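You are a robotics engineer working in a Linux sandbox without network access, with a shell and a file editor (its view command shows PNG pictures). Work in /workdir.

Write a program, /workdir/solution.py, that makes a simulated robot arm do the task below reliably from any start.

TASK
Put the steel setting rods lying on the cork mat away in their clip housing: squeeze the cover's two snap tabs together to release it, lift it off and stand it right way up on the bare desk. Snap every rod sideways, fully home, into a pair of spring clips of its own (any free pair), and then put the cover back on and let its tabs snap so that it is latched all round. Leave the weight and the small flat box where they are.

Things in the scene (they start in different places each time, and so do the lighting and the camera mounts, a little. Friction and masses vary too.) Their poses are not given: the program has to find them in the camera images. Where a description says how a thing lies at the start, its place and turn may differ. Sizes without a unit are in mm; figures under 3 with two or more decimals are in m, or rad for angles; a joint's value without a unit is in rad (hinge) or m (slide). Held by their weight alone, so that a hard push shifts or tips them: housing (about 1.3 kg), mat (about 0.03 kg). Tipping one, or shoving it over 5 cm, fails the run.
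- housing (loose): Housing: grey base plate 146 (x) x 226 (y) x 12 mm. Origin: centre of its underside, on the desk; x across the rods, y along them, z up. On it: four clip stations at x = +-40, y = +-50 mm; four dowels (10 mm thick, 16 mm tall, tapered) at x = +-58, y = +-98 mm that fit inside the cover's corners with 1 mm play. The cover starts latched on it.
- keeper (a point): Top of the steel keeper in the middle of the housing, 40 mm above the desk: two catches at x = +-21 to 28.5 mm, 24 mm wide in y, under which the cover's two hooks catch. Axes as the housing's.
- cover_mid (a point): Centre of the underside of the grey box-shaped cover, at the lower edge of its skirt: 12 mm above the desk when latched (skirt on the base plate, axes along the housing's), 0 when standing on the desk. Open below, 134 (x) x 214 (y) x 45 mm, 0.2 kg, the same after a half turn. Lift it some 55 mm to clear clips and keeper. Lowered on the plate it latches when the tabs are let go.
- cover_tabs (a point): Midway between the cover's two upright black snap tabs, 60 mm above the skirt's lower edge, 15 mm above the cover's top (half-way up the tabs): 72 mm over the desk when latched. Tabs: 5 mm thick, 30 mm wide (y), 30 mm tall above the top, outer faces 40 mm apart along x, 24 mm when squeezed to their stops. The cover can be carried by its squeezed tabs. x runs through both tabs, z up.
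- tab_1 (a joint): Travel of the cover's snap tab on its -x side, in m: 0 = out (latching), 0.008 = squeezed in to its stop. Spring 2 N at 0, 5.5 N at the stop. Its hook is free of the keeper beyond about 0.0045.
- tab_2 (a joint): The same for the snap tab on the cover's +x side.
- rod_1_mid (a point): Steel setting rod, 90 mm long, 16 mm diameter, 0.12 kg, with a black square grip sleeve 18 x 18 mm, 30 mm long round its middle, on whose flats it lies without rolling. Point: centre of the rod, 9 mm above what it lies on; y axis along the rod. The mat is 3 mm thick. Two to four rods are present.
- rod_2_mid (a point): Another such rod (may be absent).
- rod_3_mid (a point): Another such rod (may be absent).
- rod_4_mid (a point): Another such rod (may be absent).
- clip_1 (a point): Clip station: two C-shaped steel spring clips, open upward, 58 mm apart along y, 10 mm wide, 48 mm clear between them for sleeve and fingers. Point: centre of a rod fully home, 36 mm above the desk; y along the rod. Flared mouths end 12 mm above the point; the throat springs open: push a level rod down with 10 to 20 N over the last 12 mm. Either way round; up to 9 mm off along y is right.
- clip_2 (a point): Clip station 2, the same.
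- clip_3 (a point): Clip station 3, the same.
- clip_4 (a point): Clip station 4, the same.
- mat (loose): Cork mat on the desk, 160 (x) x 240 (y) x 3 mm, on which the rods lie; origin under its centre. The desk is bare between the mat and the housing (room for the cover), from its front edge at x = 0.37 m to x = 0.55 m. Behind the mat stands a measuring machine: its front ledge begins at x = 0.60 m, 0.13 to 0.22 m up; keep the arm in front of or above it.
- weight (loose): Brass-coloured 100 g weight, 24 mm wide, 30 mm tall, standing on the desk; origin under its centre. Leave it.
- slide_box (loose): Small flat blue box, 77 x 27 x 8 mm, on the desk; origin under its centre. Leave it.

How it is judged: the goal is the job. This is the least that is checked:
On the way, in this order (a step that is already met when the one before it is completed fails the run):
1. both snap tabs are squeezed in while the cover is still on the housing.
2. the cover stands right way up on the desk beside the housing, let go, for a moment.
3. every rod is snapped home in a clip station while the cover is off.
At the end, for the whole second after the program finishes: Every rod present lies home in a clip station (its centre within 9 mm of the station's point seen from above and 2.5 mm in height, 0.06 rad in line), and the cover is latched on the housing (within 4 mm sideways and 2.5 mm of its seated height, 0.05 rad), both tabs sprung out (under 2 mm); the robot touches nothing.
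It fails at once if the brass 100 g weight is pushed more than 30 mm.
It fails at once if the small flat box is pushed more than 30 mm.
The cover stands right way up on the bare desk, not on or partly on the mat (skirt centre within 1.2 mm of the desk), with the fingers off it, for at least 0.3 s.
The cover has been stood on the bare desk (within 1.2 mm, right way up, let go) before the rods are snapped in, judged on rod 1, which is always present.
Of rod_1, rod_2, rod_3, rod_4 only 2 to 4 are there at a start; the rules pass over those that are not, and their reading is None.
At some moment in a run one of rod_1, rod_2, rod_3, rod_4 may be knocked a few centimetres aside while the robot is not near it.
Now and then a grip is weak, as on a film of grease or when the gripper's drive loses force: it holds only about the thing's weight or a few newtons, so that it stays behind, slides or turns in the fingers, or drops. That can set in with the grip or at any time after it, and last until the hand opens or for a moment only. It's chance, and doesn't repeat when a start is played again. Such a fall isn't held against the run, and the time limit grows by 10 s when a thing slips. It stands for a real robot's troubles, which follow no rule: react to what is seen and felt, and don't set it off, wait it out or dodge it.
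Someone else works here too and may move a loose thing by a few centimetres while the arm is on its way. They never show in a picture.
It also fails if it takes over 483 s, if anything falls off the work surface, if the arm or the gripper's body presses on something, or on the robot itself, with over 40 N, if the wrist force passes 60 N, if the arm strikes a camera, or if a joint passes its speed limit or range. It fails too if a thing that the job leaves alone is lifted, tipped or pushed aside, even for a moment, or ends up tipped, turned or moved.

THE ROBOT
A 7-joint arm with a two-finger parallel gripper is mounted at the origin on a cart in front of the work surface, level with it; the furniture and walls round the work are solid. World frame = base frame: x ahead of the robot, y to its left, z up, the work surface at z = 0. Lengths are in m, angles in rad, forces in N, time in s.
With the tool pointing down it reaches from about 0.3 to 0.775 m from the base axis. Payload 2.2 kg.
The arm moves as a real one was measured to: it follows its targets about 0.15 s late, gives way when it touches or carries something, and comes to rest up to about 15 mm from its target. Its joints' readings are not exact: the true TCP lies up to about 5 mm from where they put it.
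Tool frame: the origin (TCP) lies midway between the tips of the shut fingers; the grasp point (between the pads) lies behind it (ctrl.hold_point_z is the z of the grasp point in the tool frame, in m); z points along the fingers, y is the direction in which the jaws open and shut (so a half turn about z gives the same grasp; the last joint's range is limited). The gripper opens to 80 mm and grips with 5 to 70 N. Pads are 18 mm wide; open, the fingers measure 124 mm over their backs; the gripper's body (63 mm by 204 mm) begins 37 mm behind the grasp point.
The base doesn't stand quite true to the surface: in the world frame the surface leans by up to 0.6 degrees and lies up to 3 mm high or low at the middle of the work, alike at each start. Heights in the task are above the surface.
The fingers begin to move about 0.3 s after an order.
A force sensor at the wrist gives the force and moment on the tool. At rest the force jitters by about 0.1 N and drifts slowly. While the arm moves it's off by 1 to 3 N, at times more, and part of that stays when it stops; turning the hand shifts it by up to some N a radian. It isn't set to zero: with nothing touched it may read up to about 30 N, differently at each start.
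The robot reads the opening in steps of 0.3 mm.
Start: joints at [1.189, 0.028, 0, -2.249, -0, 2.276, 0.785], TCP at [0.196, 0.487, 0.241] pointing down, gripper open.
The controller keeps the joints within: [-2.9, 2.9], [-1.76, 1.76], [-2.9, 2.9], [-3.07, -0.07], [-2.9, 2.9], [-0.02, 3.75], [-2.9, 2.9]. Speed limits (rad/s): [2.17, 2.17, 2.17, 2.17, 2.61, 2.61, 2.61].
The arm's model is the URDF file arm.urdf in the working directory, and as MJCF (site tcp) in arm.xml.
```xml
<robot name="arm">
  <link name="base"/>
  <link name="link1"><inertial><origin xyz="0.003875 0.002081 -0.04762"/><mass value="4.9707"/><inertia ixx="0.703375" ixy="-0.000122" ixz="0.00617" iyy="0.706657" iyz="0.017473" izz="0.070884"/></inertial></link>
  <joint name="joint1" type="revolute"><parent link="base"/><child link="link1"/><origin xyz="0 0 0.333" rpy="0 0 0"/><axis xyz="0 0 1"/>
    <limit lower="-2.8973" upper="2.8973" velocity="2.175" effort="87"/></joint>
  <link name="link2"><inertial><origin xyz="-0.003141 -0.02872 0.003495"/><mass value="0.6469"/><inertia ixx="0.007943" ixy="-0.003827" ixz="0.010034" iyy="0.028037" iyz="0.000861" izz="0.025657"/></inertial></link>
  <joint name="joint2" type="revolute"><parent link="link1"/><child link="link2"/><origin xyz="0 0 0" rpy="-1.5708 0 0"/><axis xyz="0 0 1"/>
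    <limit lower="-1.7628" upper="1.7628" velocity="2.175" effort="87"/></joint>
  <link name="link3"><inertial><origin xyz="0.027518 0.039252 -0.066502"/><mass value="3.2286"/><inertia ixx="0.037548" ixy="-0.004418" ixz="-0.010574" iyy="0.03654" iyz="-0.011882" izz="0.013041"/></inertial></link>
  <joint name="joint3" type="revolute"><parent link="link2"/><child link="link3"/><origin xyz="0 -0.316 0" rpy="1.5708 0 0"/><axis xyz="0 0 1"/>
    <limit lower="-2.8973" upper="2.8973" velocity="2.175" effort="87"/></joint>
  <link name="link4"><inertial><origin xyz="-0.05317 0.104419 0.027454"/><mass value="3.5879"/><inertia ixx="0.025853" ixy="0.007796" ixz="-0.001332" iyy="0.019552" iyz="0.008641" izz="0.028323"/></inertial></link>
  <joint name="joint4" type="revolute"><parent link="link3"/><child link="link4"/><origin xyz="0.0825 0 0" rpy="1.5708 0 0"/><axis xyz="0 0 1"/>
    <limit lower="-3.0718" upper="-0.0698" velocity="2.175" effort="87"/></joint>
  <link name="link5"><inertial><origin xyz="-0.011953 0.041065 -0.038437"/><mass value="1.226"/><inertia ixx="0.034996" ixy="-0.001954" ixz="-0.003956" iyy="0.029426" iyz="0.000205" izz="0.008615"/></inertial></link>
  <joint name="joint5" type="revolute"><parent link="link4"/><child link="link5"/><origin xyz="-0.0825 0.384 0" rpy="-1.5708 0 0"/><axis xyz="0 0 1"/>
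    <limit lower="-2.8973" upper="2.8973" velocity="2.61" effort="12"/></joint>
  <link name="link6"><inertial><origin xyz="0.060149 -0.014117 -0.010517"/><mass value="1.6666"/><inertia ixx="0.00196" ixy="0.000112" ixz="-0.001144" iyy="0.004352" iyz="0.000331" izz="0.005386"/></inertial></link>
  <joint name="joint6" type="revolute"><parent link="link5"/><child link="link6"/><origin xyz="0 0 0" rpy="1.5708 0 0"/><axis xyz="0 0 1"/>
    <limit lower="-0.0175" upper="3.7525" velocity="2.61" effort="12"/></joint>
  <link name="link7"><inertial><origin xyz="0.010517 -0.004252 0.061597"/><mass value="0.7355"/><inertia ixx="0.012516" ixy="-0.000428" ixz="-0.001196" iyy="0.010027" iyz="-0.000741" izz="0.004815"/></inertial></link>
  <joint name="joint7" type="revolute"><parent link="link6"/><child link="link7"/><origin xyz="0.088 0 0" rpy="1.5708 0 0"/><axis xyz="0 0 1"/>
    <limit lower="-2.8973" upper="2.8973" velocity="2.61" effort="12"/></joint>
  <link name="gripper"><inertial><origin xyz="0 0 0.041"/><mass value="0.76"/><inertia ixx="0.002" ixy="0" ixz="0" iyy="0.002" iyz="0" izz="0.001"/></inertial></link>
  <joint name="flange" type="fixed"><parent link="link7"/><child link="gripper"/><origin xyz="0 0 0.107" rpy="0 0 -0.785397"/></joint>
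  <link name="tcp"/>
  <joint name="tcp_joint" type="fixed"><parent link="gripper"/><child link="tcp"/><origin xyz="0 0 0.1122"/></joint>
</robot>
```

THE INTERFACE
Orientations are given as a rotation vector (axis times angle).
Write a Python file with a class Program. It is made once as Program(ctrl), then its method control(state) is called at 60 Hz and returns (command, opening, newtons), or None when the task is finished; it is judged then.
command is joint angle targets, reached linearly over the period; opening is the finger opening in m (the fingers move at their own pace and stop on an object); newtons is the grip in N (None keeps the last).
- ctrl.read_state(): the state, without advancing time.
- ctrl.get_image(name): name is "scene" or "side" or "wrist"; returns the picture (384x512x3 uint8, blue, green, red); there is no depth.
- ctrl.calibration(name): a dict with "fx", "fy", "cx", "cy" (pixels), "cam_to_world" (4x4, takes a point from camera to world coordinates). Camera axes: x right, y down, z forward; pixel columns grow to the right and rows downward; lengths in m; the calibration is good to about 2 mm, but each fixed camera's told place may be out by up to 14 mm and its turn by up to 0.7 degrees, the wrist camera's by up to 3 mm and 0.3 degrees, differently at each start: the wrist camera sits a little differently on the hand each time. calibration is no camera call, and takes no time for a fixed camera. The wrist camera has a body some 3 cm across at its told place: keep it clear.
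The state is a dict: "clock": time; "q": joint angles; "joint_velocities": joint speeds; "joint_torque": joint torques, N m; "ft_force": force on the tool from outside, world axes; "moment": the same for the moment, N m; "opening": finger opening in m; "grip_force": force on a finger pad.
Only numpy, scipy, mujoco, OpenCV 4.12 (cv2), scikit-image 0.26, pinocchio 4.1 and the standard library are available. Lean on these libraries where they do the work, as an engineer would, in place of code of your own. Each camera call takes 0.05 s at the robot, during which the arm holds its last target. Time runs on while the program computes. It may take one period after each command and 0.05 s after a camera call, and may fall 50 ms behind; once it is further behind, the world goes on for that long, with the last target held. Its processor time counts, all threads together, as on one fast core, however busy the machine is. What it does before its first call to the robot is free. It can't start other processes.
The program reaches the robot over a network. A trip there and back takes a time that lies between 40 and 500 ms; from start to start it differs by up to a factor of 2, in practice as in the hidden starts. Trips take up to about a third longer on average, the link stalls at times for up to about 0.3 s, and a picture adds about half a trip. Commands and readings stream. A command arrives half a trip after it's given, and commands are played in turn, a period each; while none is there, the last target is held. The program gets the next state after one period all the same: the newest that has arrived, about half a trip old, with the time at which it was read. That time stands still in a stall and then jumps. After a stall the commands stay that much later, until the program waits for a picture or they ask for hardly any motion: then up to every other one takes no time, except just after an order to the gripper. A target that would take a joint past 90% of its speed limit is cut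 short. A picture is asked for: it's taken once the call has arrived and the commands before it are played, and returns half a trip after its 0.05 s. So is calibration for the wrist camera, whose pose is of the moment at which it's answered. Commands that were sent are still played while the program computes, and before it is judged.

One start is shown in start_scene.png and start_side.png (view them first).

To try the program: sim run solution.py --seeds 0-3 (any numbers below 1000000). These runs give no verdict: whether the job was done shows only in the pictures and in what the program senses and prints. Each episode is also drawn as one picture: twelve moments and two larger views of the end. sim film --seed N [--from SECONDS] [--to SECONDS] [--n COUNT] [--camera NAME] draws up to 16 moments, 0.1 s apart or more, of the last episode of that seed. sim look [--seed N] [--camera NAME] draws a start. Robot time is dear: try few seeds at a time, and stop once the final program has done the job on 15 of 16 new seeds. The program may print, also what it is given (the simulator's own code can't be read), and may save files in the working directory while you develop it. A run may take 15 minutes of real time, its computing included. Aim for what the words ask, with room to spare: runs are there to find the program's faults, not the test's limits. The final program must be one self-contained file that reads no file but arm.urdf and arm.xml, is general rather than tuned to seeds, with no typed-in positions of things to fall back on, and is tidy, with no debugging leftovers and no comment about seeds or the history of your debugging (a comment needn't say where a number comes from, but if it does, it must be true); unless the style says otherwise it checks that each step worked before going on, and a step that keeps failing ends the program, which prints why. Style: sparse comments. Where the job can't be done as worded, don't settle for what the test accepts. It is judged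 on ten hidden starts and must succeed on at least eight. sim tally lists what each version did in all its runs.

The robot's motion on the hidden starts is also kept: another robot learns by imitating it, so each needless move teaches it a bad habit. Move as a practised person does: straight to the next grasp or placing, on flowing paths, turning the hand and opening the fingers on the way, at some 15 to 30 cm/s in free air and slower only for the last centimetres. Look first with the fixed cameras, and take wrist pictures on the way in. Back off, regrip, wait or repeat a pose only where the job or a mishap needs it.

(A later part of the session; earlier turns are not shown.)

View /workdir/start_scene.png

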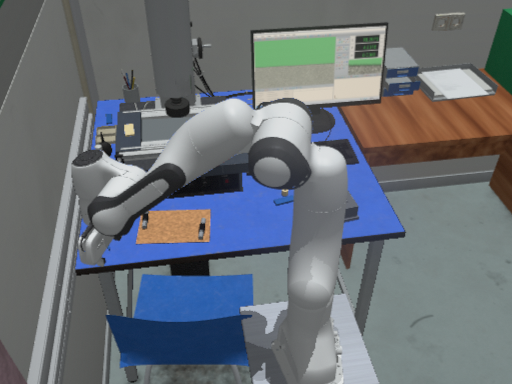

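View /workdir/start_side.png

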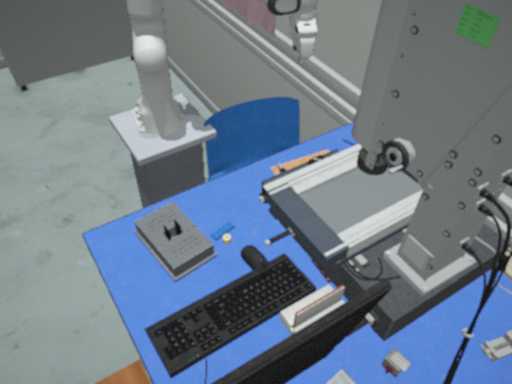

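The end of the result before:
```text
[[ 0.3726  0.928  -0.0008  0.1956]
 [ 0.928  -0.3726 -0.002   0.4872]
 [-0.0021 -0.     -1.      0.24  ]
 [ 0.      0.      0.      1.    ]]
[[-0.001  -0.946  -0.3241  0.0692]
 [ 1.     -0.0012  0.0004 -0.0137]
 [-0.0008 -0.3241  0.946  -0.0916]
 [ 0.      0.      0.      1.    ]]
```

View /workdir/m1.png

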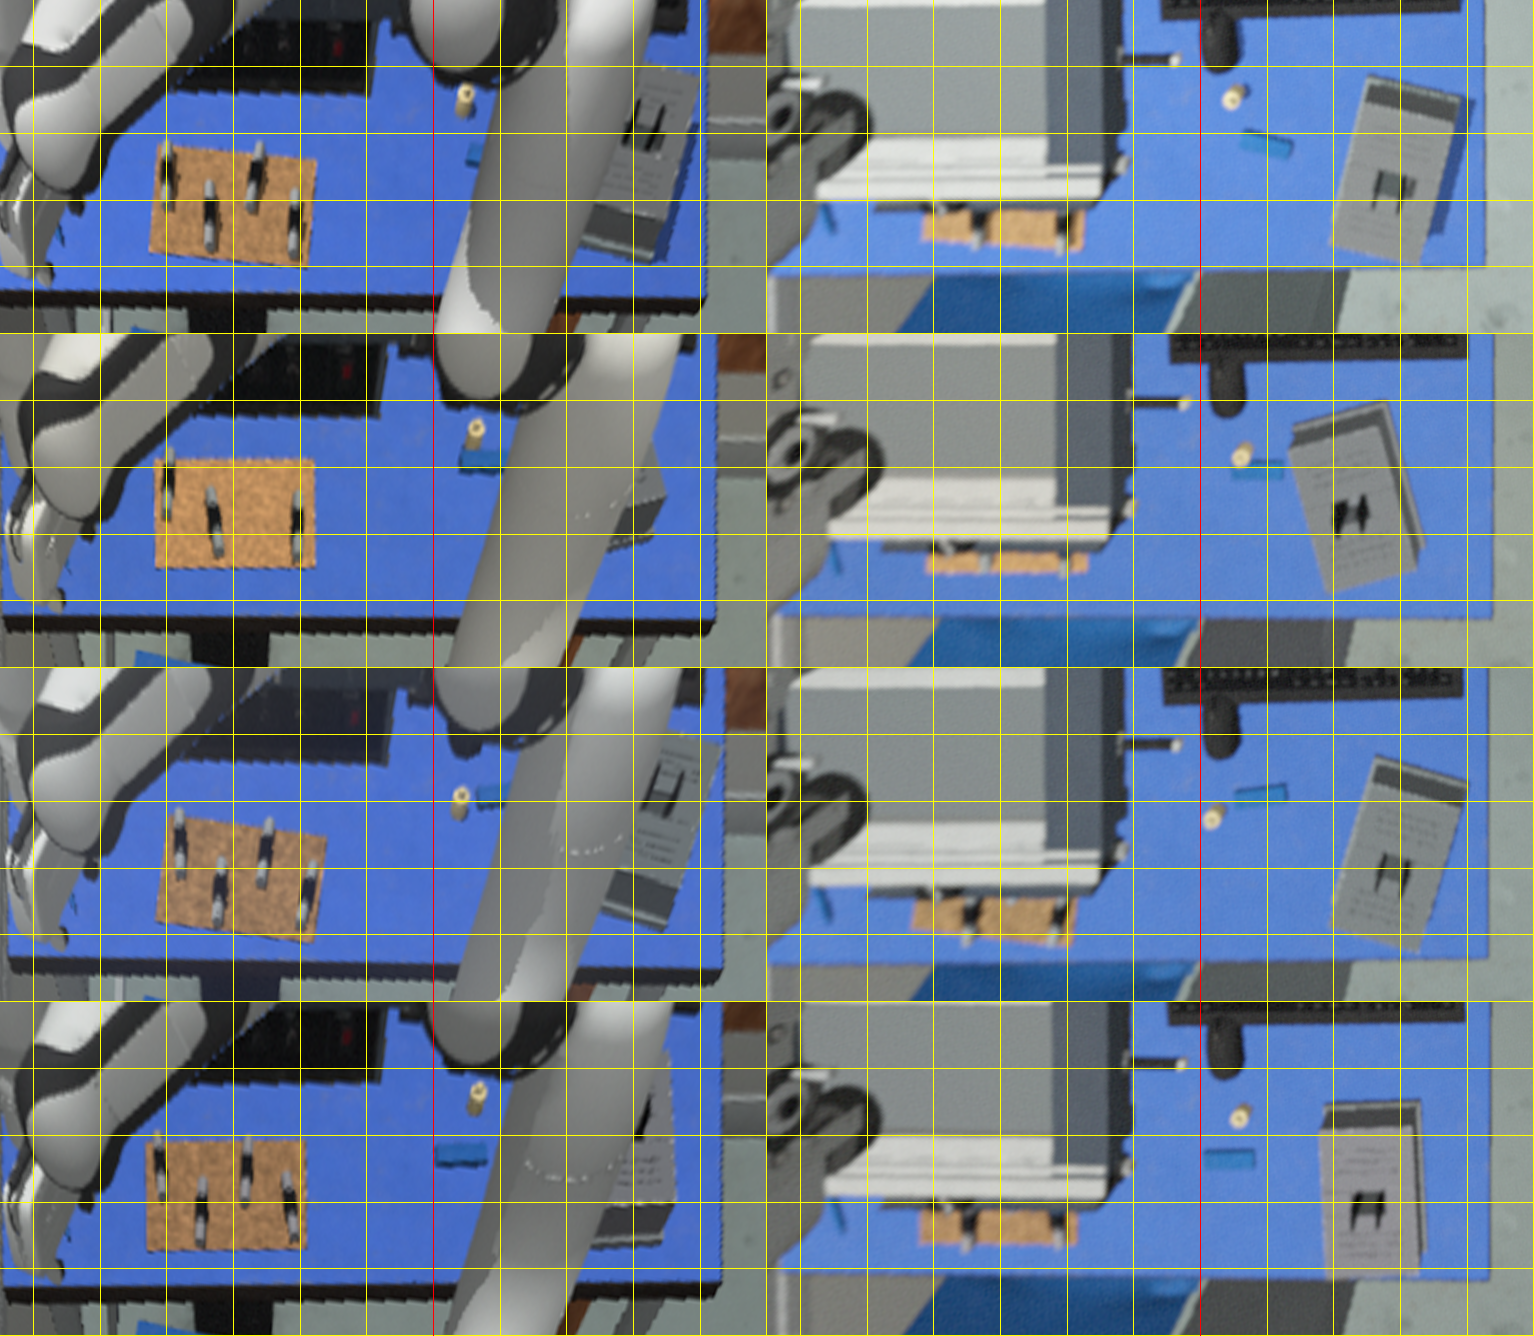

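```bash
cd /workdir; cat > dev/p1.py <<'E'
import numpy as np, pickle, time, mujoco
from scipy.spatial.transform import Rotation as Rot
m=mujoco.MjModel.from_xml_path('arm.xml');d=mujoco.MjData(m)
def fk(q):
    d.qpos[:]=q;mujoco.mj_kinematics(m,d);return d.site_xpos[0].copy(),d.site_xmat[0].reshape(3,3).copy()
def Rd(y): return np.array([[np.cos(y),np.sin(y),0],[np.sin(y),-np.cos(y),0],[0,0,-1]])
def ik(p,R,q):
    q=q.copy();J=np.zeros((6,7))
    for _ in range(3):
        pp,RR=fk(q);mujoco.mj_comPos(m,d);mujoco.mj_jacSite(m,d,J[:3],J[3:],0)
        e=np.r_[p-pp,Rot.from_matrix(R@RR.T).as_rotvec()]
        k=[0,1,3,4,5,6];q[k]+=np.linalg.solve(J[:,k],e)
    return q
class Program:
    def __init__(s,c):
        s.c=c;s.st=c.read_state();s.q=s.st['q'].copy();p,R=fk(s.q);s.x=np.r_[p,np.arctan2(R[1,0],R[0,0])];s.o=.08
        s.log=[];s.pics=[];s.g=s.run()
    def control(s,st):
        s.st=st
        try: next(s.g)
        except StopIteration:
            pickle.dump((s.log,s.pics),open('/workdir/d/p1.pkl','wb'));return None
        s.log.append((st,s.q.copy()))
        return s.q,s.o,20
    def go(s,x,T,w=1.):
        x=np.array(x);a=s.x.copy();n=int(T*60)
        for i in range(1,n+1):
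            u=i/n;u=u**3*(10-15*u+6*u*u);s.x=a+(x-a)*u;s.q=ik(s.x[:3],Rd(s.x[3]),s.q);yield
        for i in range(int(w*60)): yield
        p,R=fk(s.st['q']);print(x,np.round((p-x[:3])*1e3,1),np.round(Rot.from_matrix(R@Rd(x[3]).T).as_rotvec()*1e3,1),np.round(s.st['ft_force'],1),np.round((s.st['q']-s.q)*1e3,1))
    def pic(s,n='wrist'):
        t=s.st['clock'];i=s.c.get_image(n);st=s.c.read_state();s.pics.append((n,i,s.c.calibration(n),st));print(n,t,st['clock'])
    def run(s):
        s.pic('side');s.pic('scene')
        yield from s.go([.45,.1,.25,.6],2.5)
        yield from s.go([.6,-.28,.25,-.3],2.5);s.pic();s.pic('side');s.pic('scene')
        yield from s.go([.58,-.28,.19,-.3],1);s.pic()
        yield from s.go([.57,-.28,.14,-.3],1);s.pic()
        yield from s.go([.57,-.28,.11,-.3],1);s.pic()
        for k in range(5): yield from s.go([.57+.002*k,-.28+.002*k,.11+.002*k,-.3],.2,.6)
        s.o=.024
        yield from s.go([.57,-.28,.14,-.3],1);s.pic()
        s.o=.05
        yield from s.go([.47,.3,.2,np.pi],3.5);s.pic();s.pic('side');s.pic('scene')
        yield from s.go([.48,.3,.12,np.pi],1);s.pic()
        yield from s.go([.48,.3,.07,np.pi],1);s.pic()
E
sim run dev/p1.py --seeds 0; cat > dev/mont.py <<'E'
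import cv2,numpy as np
def mont(I,fn,n=3):
    I=list(I);I+=[I[0]*0]*(-len(I)%n)
    cv2.imwrite(fn,np.vstack([np.hstack(I[i:i+n]) for i in range(0,len(I),n)]))
E
cd dev; python3 -c "
import pickle;from mont import *
l,p=pickle.load(open('../d/p1.pkl','rb'));mont([x[1] for x in p[2:]],'../m1.png')"; python3 -c "import matplotlib"
```

View /workdir/m1.png

```text
seed 0: ran (37.64 s)
  peaks (forces smoothed over 0.04 s; joint_speed as a share of its limit): {'wrist_N': 2.98, 'joint_speed': 0.47}
  printed:
    side 0.0 0.3333
    scene 0.0 0.8
    [0.45 0.1  0.25 0.6 ] [-4.3  0.4 -1.1] [  0.7   7.7 -12.7] [ 6.3  2.6 -7.9] [ 16.6  -6.5 -14.5  -8.4  -0.   -5.4  15.1]
    [ 0.6  -0.28  0.25 -0.3 ] [-0.4 -1.2 -2.3] [-14.  -16.4  22.1] [ 8.8 -3.3 -7.6] [ 12.1  -9.3 -14.3 -25.5   0.1  37.1 -23.2]
    wrist 7.8 8.275
    side 7.8 9.025
    scene 7.8 9.45
    [ 0.58 -0.28  0.19 -0.3 ] [-0.4 -1.  -1.7] [ 3.3 20.5  9.6] [ 8.6 -3.5 -8. ] [ 12.6  12.4 -14.3  19.8   0.1 -27.3 -10.1]
    wrist 11.5 11.9583
    [ 0.57 -0.28  0.14 -0.3 ] [-0.8 -0.7 -1.5] [ 2.6 20.3  3.6] [ 8.7 -3.6 -7.8] [ 13.2   9.9 -14.3  16.9   0.1 -26.4  -3.2]
    wrist 14.225 14.7
    [ 0.57 -0.28  0.11 -0.3 ] [-1.9 -0.3 -1.1] [ 1.6 19.8  4. ] [ 8.7 -3.6 -7.6] [ 13.2   5.5 -14.3  11.    0.1 -23.9  -3.2]
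    wrist 16.9833 17.45
    [ 0.57 -0.28  0.11 -0.3 ] [-1.8 -0.3 -1.1] [ 1.6 19.8  4. ] [ 8.5 -3.7 -7.7] [ 13.2   5.5 -14.3  11.    0.1 -23.9  -3.2]
    [ 0.572 -0.278  0.112 -0.3  ] [-2.4  0.  -3. ] [ 2.9 17.7  7.5] [ 8.7 -3.5 -7.9] [  8.9   6.9 -10.2   7.    0.1 -17.3  -7.4]
    [ 0.574 -0.276  0.114 -0.3  ] [-2.2 -0.5 -3.9] [ 3.2 14.2 10.5] [ 8.8 -3.6 -7.7] [  4.7   8.3  -6.7   6.    0.1 -11.9 -11.6]
    [ 0.576 -0.274  0.116 -0.3  ] [-1.6 -1.1 -4.3] [ 3.1  9.9 13.6] [ 8.7 -3.5 -7.7] [  0.6   9.5  -3.1   5.8   0.1  -6.5 -15.8]
    [ 0.578 -0.272  0.118 -0.3  ] [-1.  -1.7 -4.7] [ 3.   5.7 16.8] [ 8.7 -3.3 -7.8] [ -3.4  10.7   0.4   5.4   0.1  -1.1 -20. ]
    [ 0.57 -0.28  0.14 -0.3 ] [ 7.5 -2.8 -5.6] [ -6.8 -14.2   4.4] [ 8.6 -3.6 -7.6] [ 0.9 23.7  0.3 18.3  0.1 21.2 -3.2]
    wrist 23.75 24.2333
    [0.47       0.3        0.2        3.14159265] [-1.6  0.3 -2.1] [ 11.8 -12.7 -17.2] [-6.5 -4.1 -7.7] [-15.5  -6.7  17.  -20.6   0.   31.   18.4]
    wrist 29.025 29.5
    side 29.025 30.15
    scene 29.025 30.6917
    [0.48       0.3        0.12       3.14159265] [-4.6 -0.5 -2. ] [ -7.2  17.  -16.5] [-6.7 -4.2 -7.3] [ -6.    0.6   8.9  -0.4   0.1 -17.1  18.8]
    wrist 32.7 33.1833
    [0.48       0.3        0.07       3.14159265] [-5.2 -0.7 -0.9] [ -7.2  18.6 -16.6] [-6.6 -4.2 -7.4] [ -6.   -2.7   8.9  -2.1   0.1 -20.2  18.6]
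    wrist 35.45 35.9333
seed 0 drawn, picture: /workdir/pics/film_7_0.png
1 run
Traceback (most recent call last):
  File "<string>", line 1, in <module>
    import matplotlib
ModuleNotFoundError: No module named 'matplotlib'
```

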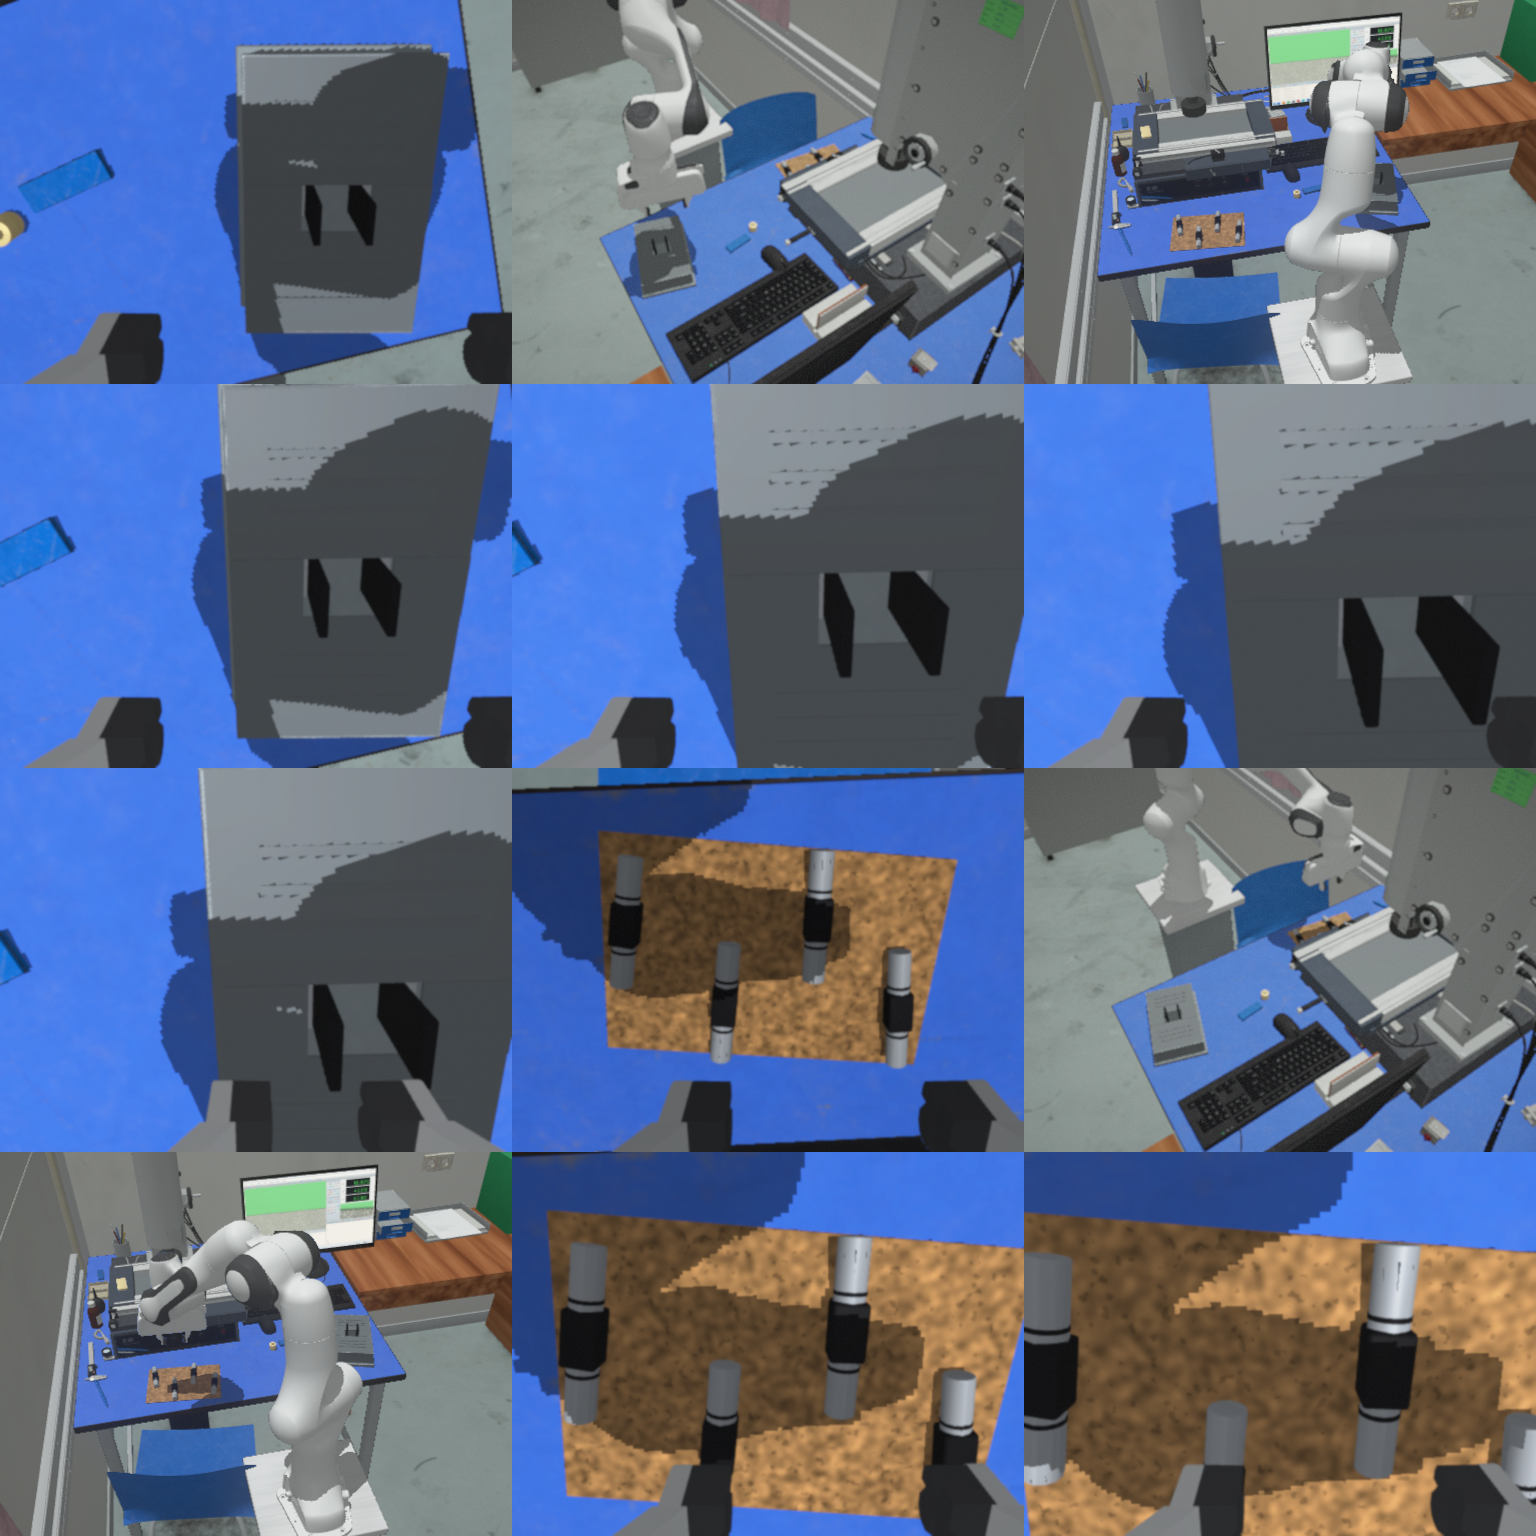

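```bash
cd /workdir; cat > dev/plot.py <<'E'
import cv2,numpy as np
def plot(series,fn,W=1500,H=170):
    out=[]
    cols=[(0,0,220),(0,150,0),(220,0,0),(0,0,0),(200,0,200),(0,180,180),(180,180,0)]
    for name,t,Y in series:
        Y=np.asarray(Y,float);Y=Y.reshape(len(Y),-1);im=np.full((H,W,3),255,np.uint8);lo,hi=np.nanmin(Y),np.nanmax(Y)+1e-9
        X=(t-t[0])/(t[-1]-t[0])*(W-60)+55
        st=max(1,int((t[-1]-t[0])/25))
        for k in range(int(t[0])+1,int(t[-1])+1,st):
            x=int((k-t[0])/(t[-1]-t[0])*(W-60)+55);cv2.line(im,(x,0),(x,H),(225,)*3);cv2.putText(im,str(k),(x,H-2),0,.35,(0,0,0))
        if lo<0<hi: y=int((hi)/(hi-lo)*(H-20)+8);cv2.line(im,(55,y),(W,y),(180,)*3)
        for j in range(Y.shape[1]): cv2.polylines(im,[np.c_[X,(hi-Y[:,j])/(hi-lo)*(H-20)+8].astype(np.int32)],False,cols[j%7],1,cv2.LINE_AA)
        cv2.putText(im,'%.3g'%hi,(0,12),0,.4,(0,0,0));cv2.putText(im,'%.3g'%lo,(0,H-10),0,.4,(0,0,0));cv2.putText(im,name,(0,H//2),0,.4,(0,0,0));im[-1]=0
        out.append(im)
    cv2.imwrite(fn,np.vstack(out))
E
cat > dev/id.py <<'E'
import numpy as np,pickle,mujoco
from plot import plot
np.set_printoptions(precision=3,suppress=True,linewidth=150)
m=mujoco.MjModel.from_xml_path('../arm.xml');d=mujoco.MjData(m)
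L,P=pickle.load(open('../d/p1.pkl','rb'))
t=np.array([l[0]['clock'] for l in L]);q=np.array([l[0]['q'] for l in L]);c=np.array([l[1] for l in L]);v=np.array([l[0]['joint_velocities'] for l in L]);tau=np.array([l[0]['joint_torque'] for l in L])
Kx=np.diag([750,750,750,15,15,15]);Kq=np.diag([40,30,50,25,35,25,10]);Dx=np.diag([37,37,37,2,2,2]);Dq=np.diag([4,6,5,5,3,2,1])
lag=int(14)
T=[];G=[];T2=[]
for i in range(len(t)):
    d.qpos[:]=q[i];d.qvel[:]=0;mujoco.mj_forward(m,d);J=np.zeros((6,7));R=d.site_xmat[0].reshape(3,3)
    mujoco.mj_jac(m,d,J[:3],J[3:],d.site_xpos[0]-R[:,2]*.1122,m.body('gripper').id)
    e=c[max(0,i-lag)]-q[i]
    T.append((J.T@Kx@J+Kq)@e-(J.T@Dx@J+Dq)@v[i]);G.append(tau[i]-d.qfrc_bias)
T=np.array(T);G=np.array(G)
plot([('j%d'%(j+1),t,np.c_[T[:,j],G[:,j],v[:,j]]) for j in range(7)]+[('F',t,[l[0]['ft_force'] for l in L])],'../m1.png')
print(np.diff(t)[:120])
E
cd dev; python3 id.py
```

View /workdir/m1.png

```text
[0.808 0.017 0.017 0.017 0.017 0.017 0.008 0.017 0.025 0.008 0.033 0.008 0.008 0.017 0.033 0.017 0.008 0.017 0.025 0.017 0.008 0.017 0.017 0.025
 0.017 0.017 0.008 0.017 0.025 0.008 0.025 0.017 0.    0.017 0.033 0.017 0.008 0.017 0.025 0.017 0.017 0.017 0.017 0.017 0.017 0.008 0.017 0.025
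 0.017 0.017 0.017 0.017 0.017 0.017 0.017 0.008 0.008 0.025 0.025 0.017 0.017 0.017 0.008 0.017 0.017 0.017 0.008 0.025 0.025 0.017 0.017 0.017
 0.017 0.017 0.017 0.017 0.017 0.017 0.017 0.017 0.008 0.017 0.017 0.025 0.017 0.017 0.008 0.017 0.017 0.025 0.008 0.017 0.017 0.025 0.017 0.017
 0.017 0.017 0.017 0.008 0.025 0.017 0.017 0.017 0.017 0.017 0.017 0.017 0.017 0.008 0.017 0.025 0.017 0.017 0.017 0.    0.017 0.017 0.033 0.008]
```

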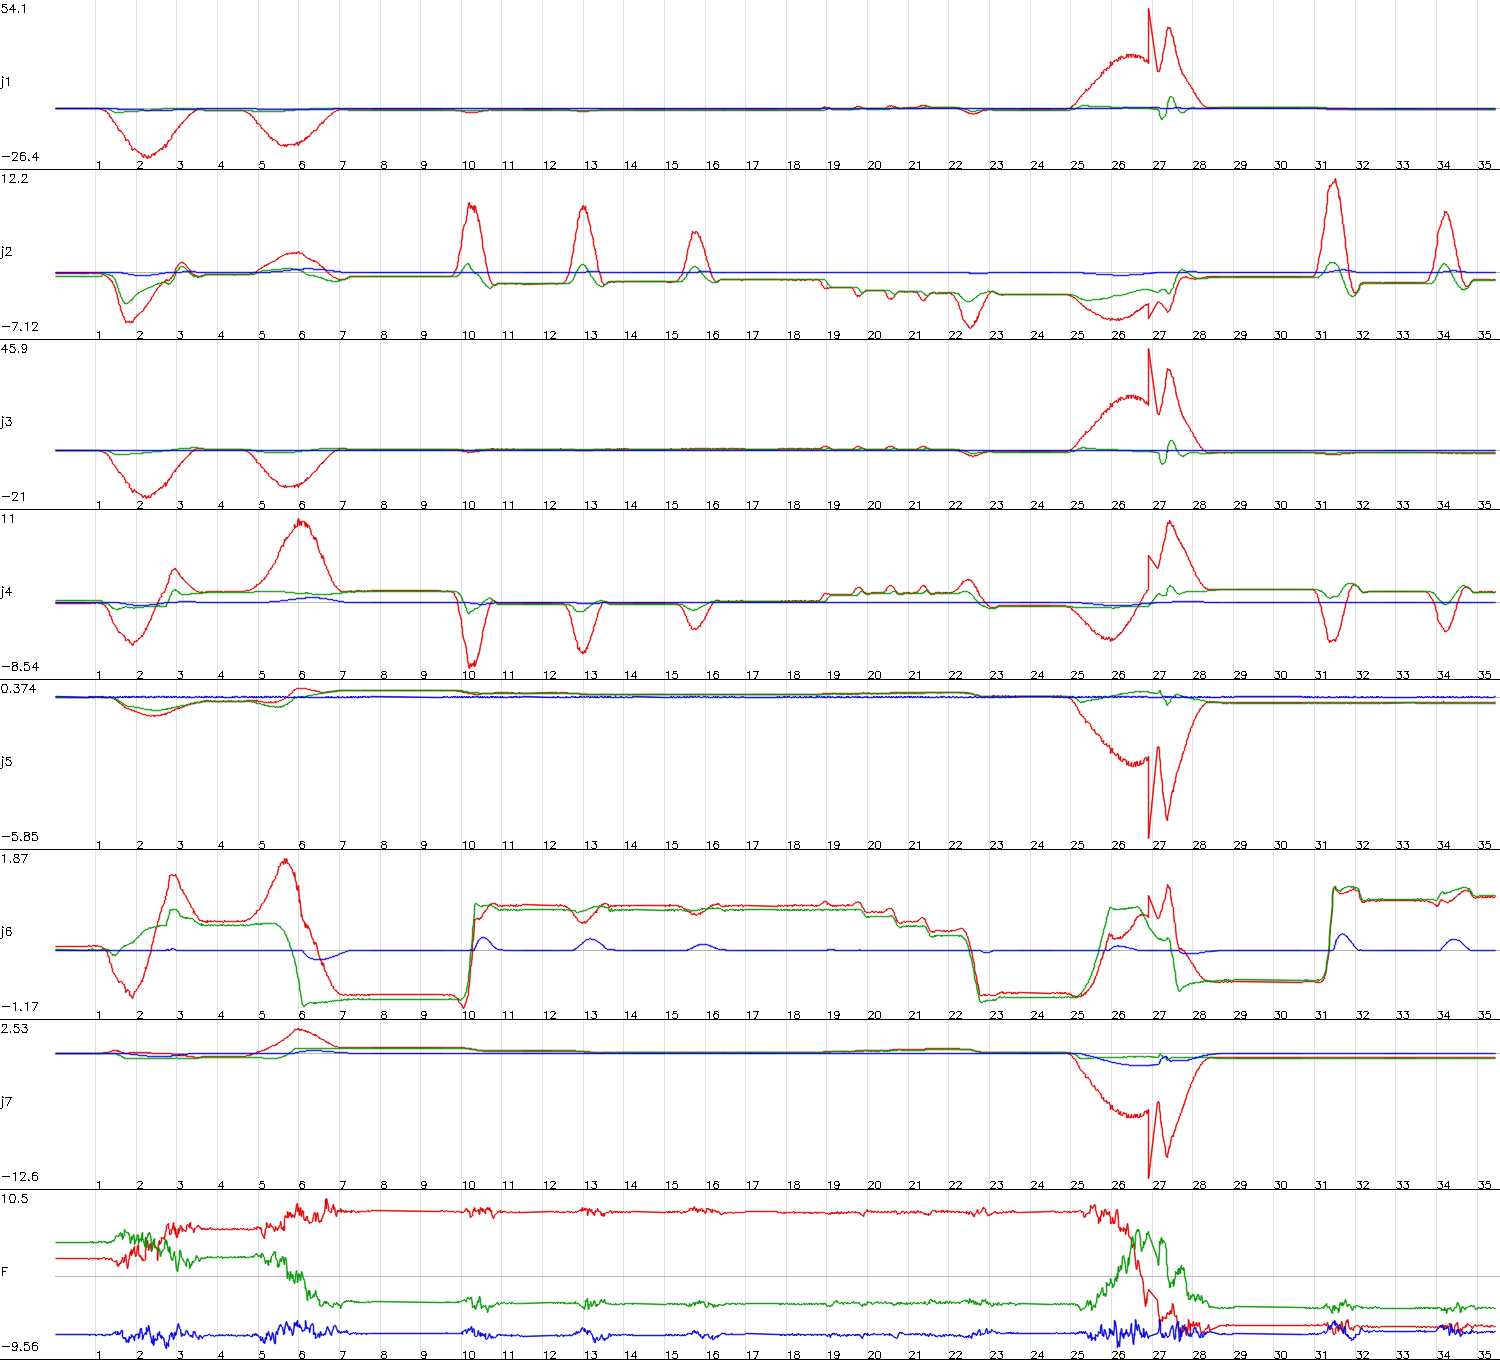

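```bash
cd /workdir/dev; cat > id2.py <<'E'
import numpy as np,pickle,mujoco
from plot import plot
np.set_printoptions(precision=2,suppress=True,linewidth=170)
m=mujoco.MjModel.from_xml_path('../arm.xml');d=mujoco.MjData(m)
L,P=pickle.load(open('../d/p1.pkl','rb'))
t=np.array([l[0]['clock'] for l in L]);q=np.array([l[0]['q'] for l in L]);c=np.array([l[1] for l in L]);v=np.array([l[0]['joint_velocities'] for l in L]);tau=np.array([l[0]['joint_torque'] for l in L])
from scipy.signal import savgol_filter
a=savgol_filter(v,9,2,deriv=1,delta=1/60,axis=0)
for off in (.1122,.0,.22):
  Js=[];G=[];Fr=[]
  for i in range(len(t)):
    d.qpos[:]=q[i];d.qvel[:]=0;mujoco.mj_forward(m,d);J=np.zeros((6,7));R=d.site_xmat[0].reshape(3,3)
    mujoco.mj_jac(m,d,J[:3],J[3:],d.site_xpos[0]-R[:,2]*off,m.body('gripper').id);Js.append(J);G.append(tau[i]-d.qfrc_bias)
    d.qvel[:]=v[i];d.qacc[:]=a[i];mujoco.mj_inverse(m,d);Fr.append(tau[i]-d.qfrc_inverse)
  G=np.array(G);Fr=np.array(Fr)
  for lag in (15,17,18,19,20,22):
    A=[];b=[]
    for i in range(30,len(t)):
        if 26.5<t[i]<28.5: continue
        e=c[i-lag]-q[i];J=Js[i];cols=[]
        for x in (e,-v[i]):
            cols+=[J[:3].T@J[:3]@x,J[3:].T@J[3:]@x]+list(np.diag(x))
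        cols+=list(np.eye(7));A.append(np.array(cols).T);b.append(G[i])
    A=np.vstack(A);b=np.concatenate(b);x=np.linalg.lstsq(A,b,rcond=None)[0];print(off,lag,round(np.std(A@x-b),3),x)
for j in range(7):
    k=(abs(v[:,j])>.02)&~((t>26.5)&(t<28.5))
    if k.sum()>20:
        A=np.c_[np.sign(v[k,j]),v[k,j],np.ones(k.sum())];x=np.linalg.lstsq(A,Fr[k,j],rcond=None)[0];print(j+1,x,np.std(A@x-Fr[k,j]))
plot([('j%d'%(j+1),t,np.c_[Fr[:,j],np.clip(v[:,j]*10,-.5,.5)]) for j in range(7)],'../m1.png')
E
python3 id2.py
```

View /workdir/m1.png

```text
0.1122 15 0.327 [  198.9      4.71    26.19    33.81    56.58    27.24 -1054.49    22.09    14.54    25.79     1.88     7.65     7.48     8.9      7.59    29.01     2.59     3.19
    -0.25    -0.86    -0.13     0.48    -0.07     0.09    -0.03]
0.1122 17 0.28 [ 281.61    6.25   31.41   34.94   54.77   30.72 -809.23   23.55   15.21   32.98    2.06    7.73    7.34   10.7     8.01   26.84    2.72    2.85   -0.23   -0.71   -0.13
    0.4    -0.06    0.06   -0.04]
0.1122 18 0.252 [ 336.07    7.3    34.08   34.78   53.59   31.77 -662.82   24.09   15.13   36.57    2.15    7.63    7.15   11.4     7.98   24.86    2.7     2.58   -0.21   -0.63   -0.12
    0.35   -0.05    0.05   -0.04]
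0.1122 19 0.223 [ 399.35    8.55   36.76   34.13   52.2    32.19 -503.37   24.48   14.75   39.6     2.23    7.42    6.91   11.78    7.77   22.19    2.61    2.27   -0.2    -0.53   -0.11
    0.28   -0.04    0.03   -0.04]
0.1122 20 0.193 [ 469.63    9.97   39.35   33.14   50.65   31.91 -338.47   24.7    14.06   41.46    2.29    7.09    6.67   11.66    7.38   18.83    2.45    1.92   -0.18   -0.42   -0.11
    0.21   -0.03    0.01   -0.05]
0.1122 22 0.145 [612.21  12.91  43.76  31.32  47.46  29.54 -47.92  24.73  12.06  38.62   2.23   6.04   6.34   9.41   6.23  10.8    1.93   1.23  -0.15  -0.21  -0.09   0.05  -0.02  -0.03
  -0.05]
0.0 15 0.327 [171.53   2.52  32.79  41.54  52.53  23.99   6.9   23.4   15.06  21.85   1.15   8.99   8.59   3.94   6.79  33.91   3.09   3.46  -0.24  -0.84  -0.14   0.43   0.     0.08
  -0.05]
0.0 17 0.285 [231.42   2.7   40.74  46.56  49.38  27.34  79.15  25.08  16.53  26.37   1.09   9.36   8.91   4.33   7.23  32.76   3.26   3.29  -0.21  -0.71  -0.13   0.37   0.01   0.05
  -0.05]
0.0 18 0.263 [267.39   2.83  44.88  49.1   47.5   28.57  99.92  25.78  17.05  28.13   1.05   9.37   8.98   4.24   7.26  31.59   3.26   3.12  -0.19  -0.64  -0.12   0.33   0.01   0.04
  -0.06]
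0.0 19 0.243 [305.91   2.99  48.93  51.67  45.49  29.4  105.43  26.35  17.42  29.09   1.01   9.21   8.98   3.83   7.16  29.98   3.18   2.91  -0.17  -0.56  -0.12   0.28   0.     0.03
  -0.06]
0.0 20 0.226 [344.74   3.18  52.65  54.28  43.47  29.84  91.84  26.8   17.63  28.87   0.96   8.85   8.92   3.03   6.92  28.     3.02   2.67  -0.15  -0.48  -0.11   0.23   0.     0.02
  -0.07]
0.0 22 0.213 [411.49   3.53  58.18  59.54  39.95  29.75   0.76  27.32  17.71  23.78   0.81   7.55   8.52   0.23   6.13  23.49   2.49   2.13  -0.13  -0.34  -0.1    0.14  -0.01  -0.
  -0.08]
0.22 15 0.349 [  187.35     5.01    24.38    29.4     59.21    32.67 -2499.03    18.73    14.8     23.23     2.05     7.17     7.33     5.64     8.63    23.02     1.72     3.17
    -0.23    -0.87    -0.12     0.54    -0.17     0.11    -0.03]
0.22 17 0.313 [  264.27     6.78    27.49    28.6     59.21    37.8  -2253.41    19.22    15.36    29.64     2.27     6.94     7.12     7.53     9.2     21.04     1.69     2.79
    -0.21    -0.74    -0.11     0.5     -0.16     0.08    -0.03]
0.22 18 0.295 [  314.68     7.96    28.7     27.11    59.2     39.84 -2094.95    19.15    15.21    32.78     2.39     6.66     6.89     8.28     9.23    19.25     1.57     2.5
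    -0.19    -0.67    -0.11     0.46    -0.15     0.07    -0.03]
0.22 19 0.277 [  373.08     9.36    29.63    24.87    59.19    41.33 -1912.45    18.84    14.74    35.37     2.49     6.29     6.6      8.71     9.05    16.84     1.39     2.16
    -0.18    -0.58    -0.1      0.41    -0.15     0.05    -0.04]
0.22 20 0.262 [  437.71    10.93    30.27    22.03    59.16    42.14 -1711.78    18.31    13.95    36.84     2.56     5.82     6.33     8.65     8.66    13.84     1.15     1.79
    -0.16    -0.49    -0.1      0.35    -0.14     0.04    -0.04]
0.22 22 0.248 [  567.66    14.14    30.75    16.17    59.03    41.67 -1314.01    16.9     11.76    33.71     2.52     4.69     6.03     6.49     7.33     6.78     0.58     1.06
    -0.13    -0.3     -0.09     0.23    -0.12    -0.      -0.04]
1 [ 0.64 -0.6  -0.19] 0.0928463835296792
2 [ 1.18 -0.08 -1.51] 0.2913023982584268
3 [  0.83 -10.09   0.1 ] 0.05380224380606351
4 [ 0.94 -0.21  0.44] 0.08872082454425892
6 [ 0.9   0.71 -0.04] 0.14156131826318355
7 [ 0.52 -0.16 -0.02] 0.02874641475814173
```

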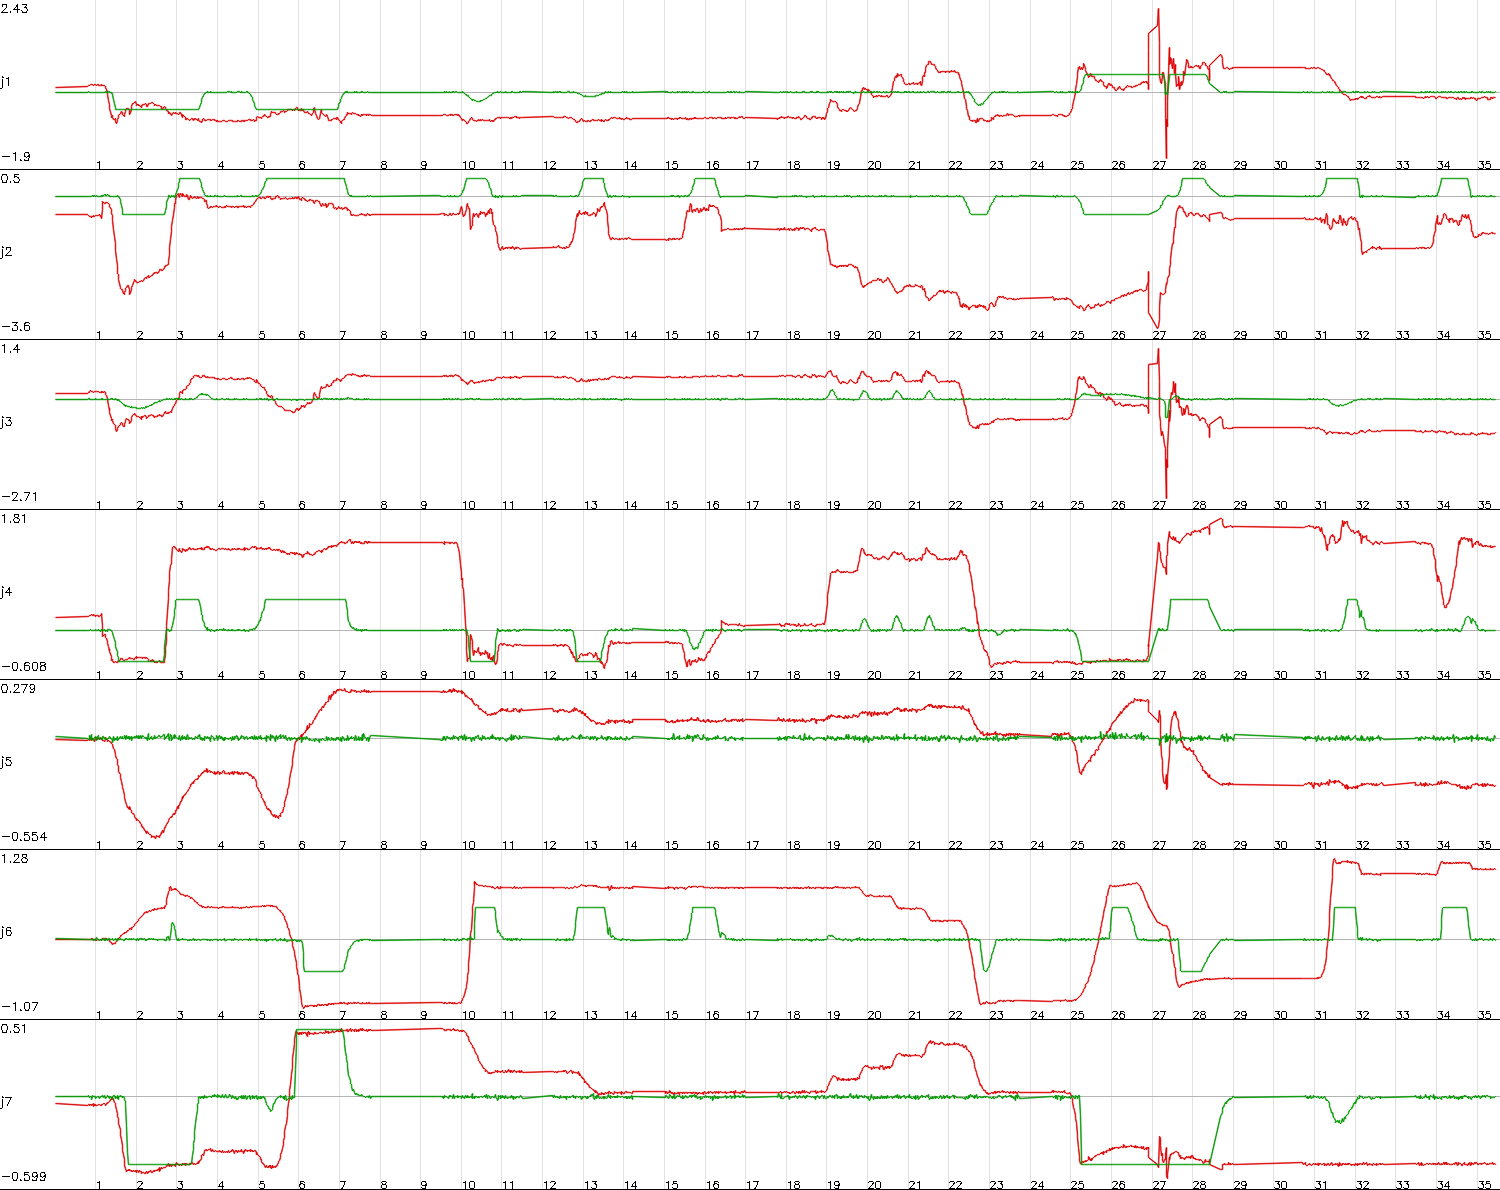

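```bash
cd /workdir/dev; cat > sw.py <<'E'
import numpy as np,os
os.chdir('..');exec(open('dev/p1.py').read())
np.set_printoptions(precision=2,suppress=True,linewidth=170)
for p in ([.52,-.32,.04],[.62,-.22,.04],[.56,-.28,.15]):
  for q3 in (0,.2,.4,.6,.8,1.):
    q=np.array([-.45-q3,.4,q3,-2,0,2.4,-2.8])
    for _ in range(5): q=ik(np.array(p),Rd(np.pi),q)
    print(p,q)
import pickle,glob,cv2
I=[pickle.load(open(f,'rb'))['wrist'][0] for f in sorted(glob.glob('d/p0*'))]
l,P=pickle.load(open('d/p1.pkl','rb'))
rows=[np.hstack([cv2.resize(i[294:,80:200],None,fx=3,fy=3,interpolation=0),cv2.resize(i[294:,440:],None,fx=3,fy=3,interpolation=0)]) for i in I]
a=np.vstack([np.hstack(rows[i:i+2]) for i in (0,2,4)])
cv2.imwrite('m1.png',(255*(a/255.)**.6).astype('u1'))
cv2.imwrite('m2.png',(255*(cv2.resize(P[-1][1][60:,150:],None,fx=3.5,fy=3.5,interpolation=0)/255.)**.6).astype('u1'))
E
python3 sw.py
```

View /workdir/m1.png

View /workdir/m2.png

```text
[0.52, -0.32, 0.04] [-0.55  0.62  0.   -1.97 -0.    2.59 -2.91]
[0.52, -0.32, 0.04] [-0.75  0.63  0.2  -1.96 -0.22  2.58 -2.76]
[0.52, -0.32, 0.04] [-0.95  0.67  0.4  -1.95 -0.44  2.54 -2.62]
[0.52, -0.32, 0.04] [-1.14  0.74  0.6  -1.93 -0.66  2.47 -2.49]
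[0.52, -0.32, 0.04] [-1.32  0.86  0.8  -1.91 -0.88  2.37 -2.36]
[0.52, -0.32, 0.04] [-1.47  1.02  1.   -1.88 -1.11  2.21 -2.26]
[0.62, -0.22, 0.04] [-0.34  0.73  0.   -1.76 -0.    2.49 -2.7 ]
[0.62, -0.22, 0.04] [-0.53  0.74  0.2  -1.76 -0.22  2.48 -2.56]
[0.62, -0.22, 0.04] [-0.71  0.78  0.4  -1.75 -0.44  2.44 -2.43]
[0.62, -0.22, 0.04] [-0.88  0.85  0.6  -1.73 -0.66  2.37 -2.31]
[0.62, -0.22, 0.04] [-1.04  0.96  0.8  -1.71 -0.88  2.27 -2.2 ]
[0.62, -0.22, 0.04] [-1.17  1.11  1.   -1.69 -1.1   2.13 -2.11]
[0.56, -0.28, 0.15] [-0.46  0.44  0.   -1.92 -0.    2.36 -2.82]
[0.56, -0.28, 0.15] [-0.65  0.45  0.2  -1.92 -0.12  2.36 -2.74]
[0.56, -0.28, 0.15] [-0.84  0.47  0.4  -1.92 -0.25  2.34 -2.66]
[0.56, -0.28, 0.15] [-1.02  0.52  0.6  -1.91 -0.39  2.31 -2.57]
[0.56, -0.28, 0.15] [-1.19  0.61  0.8  -1.89 -0.56  2.26 -2.47]
[0.56, -0.28, 0.15] [-1.35  0.73  1.   -1.88 -0.75  2.17 -2.36]
```

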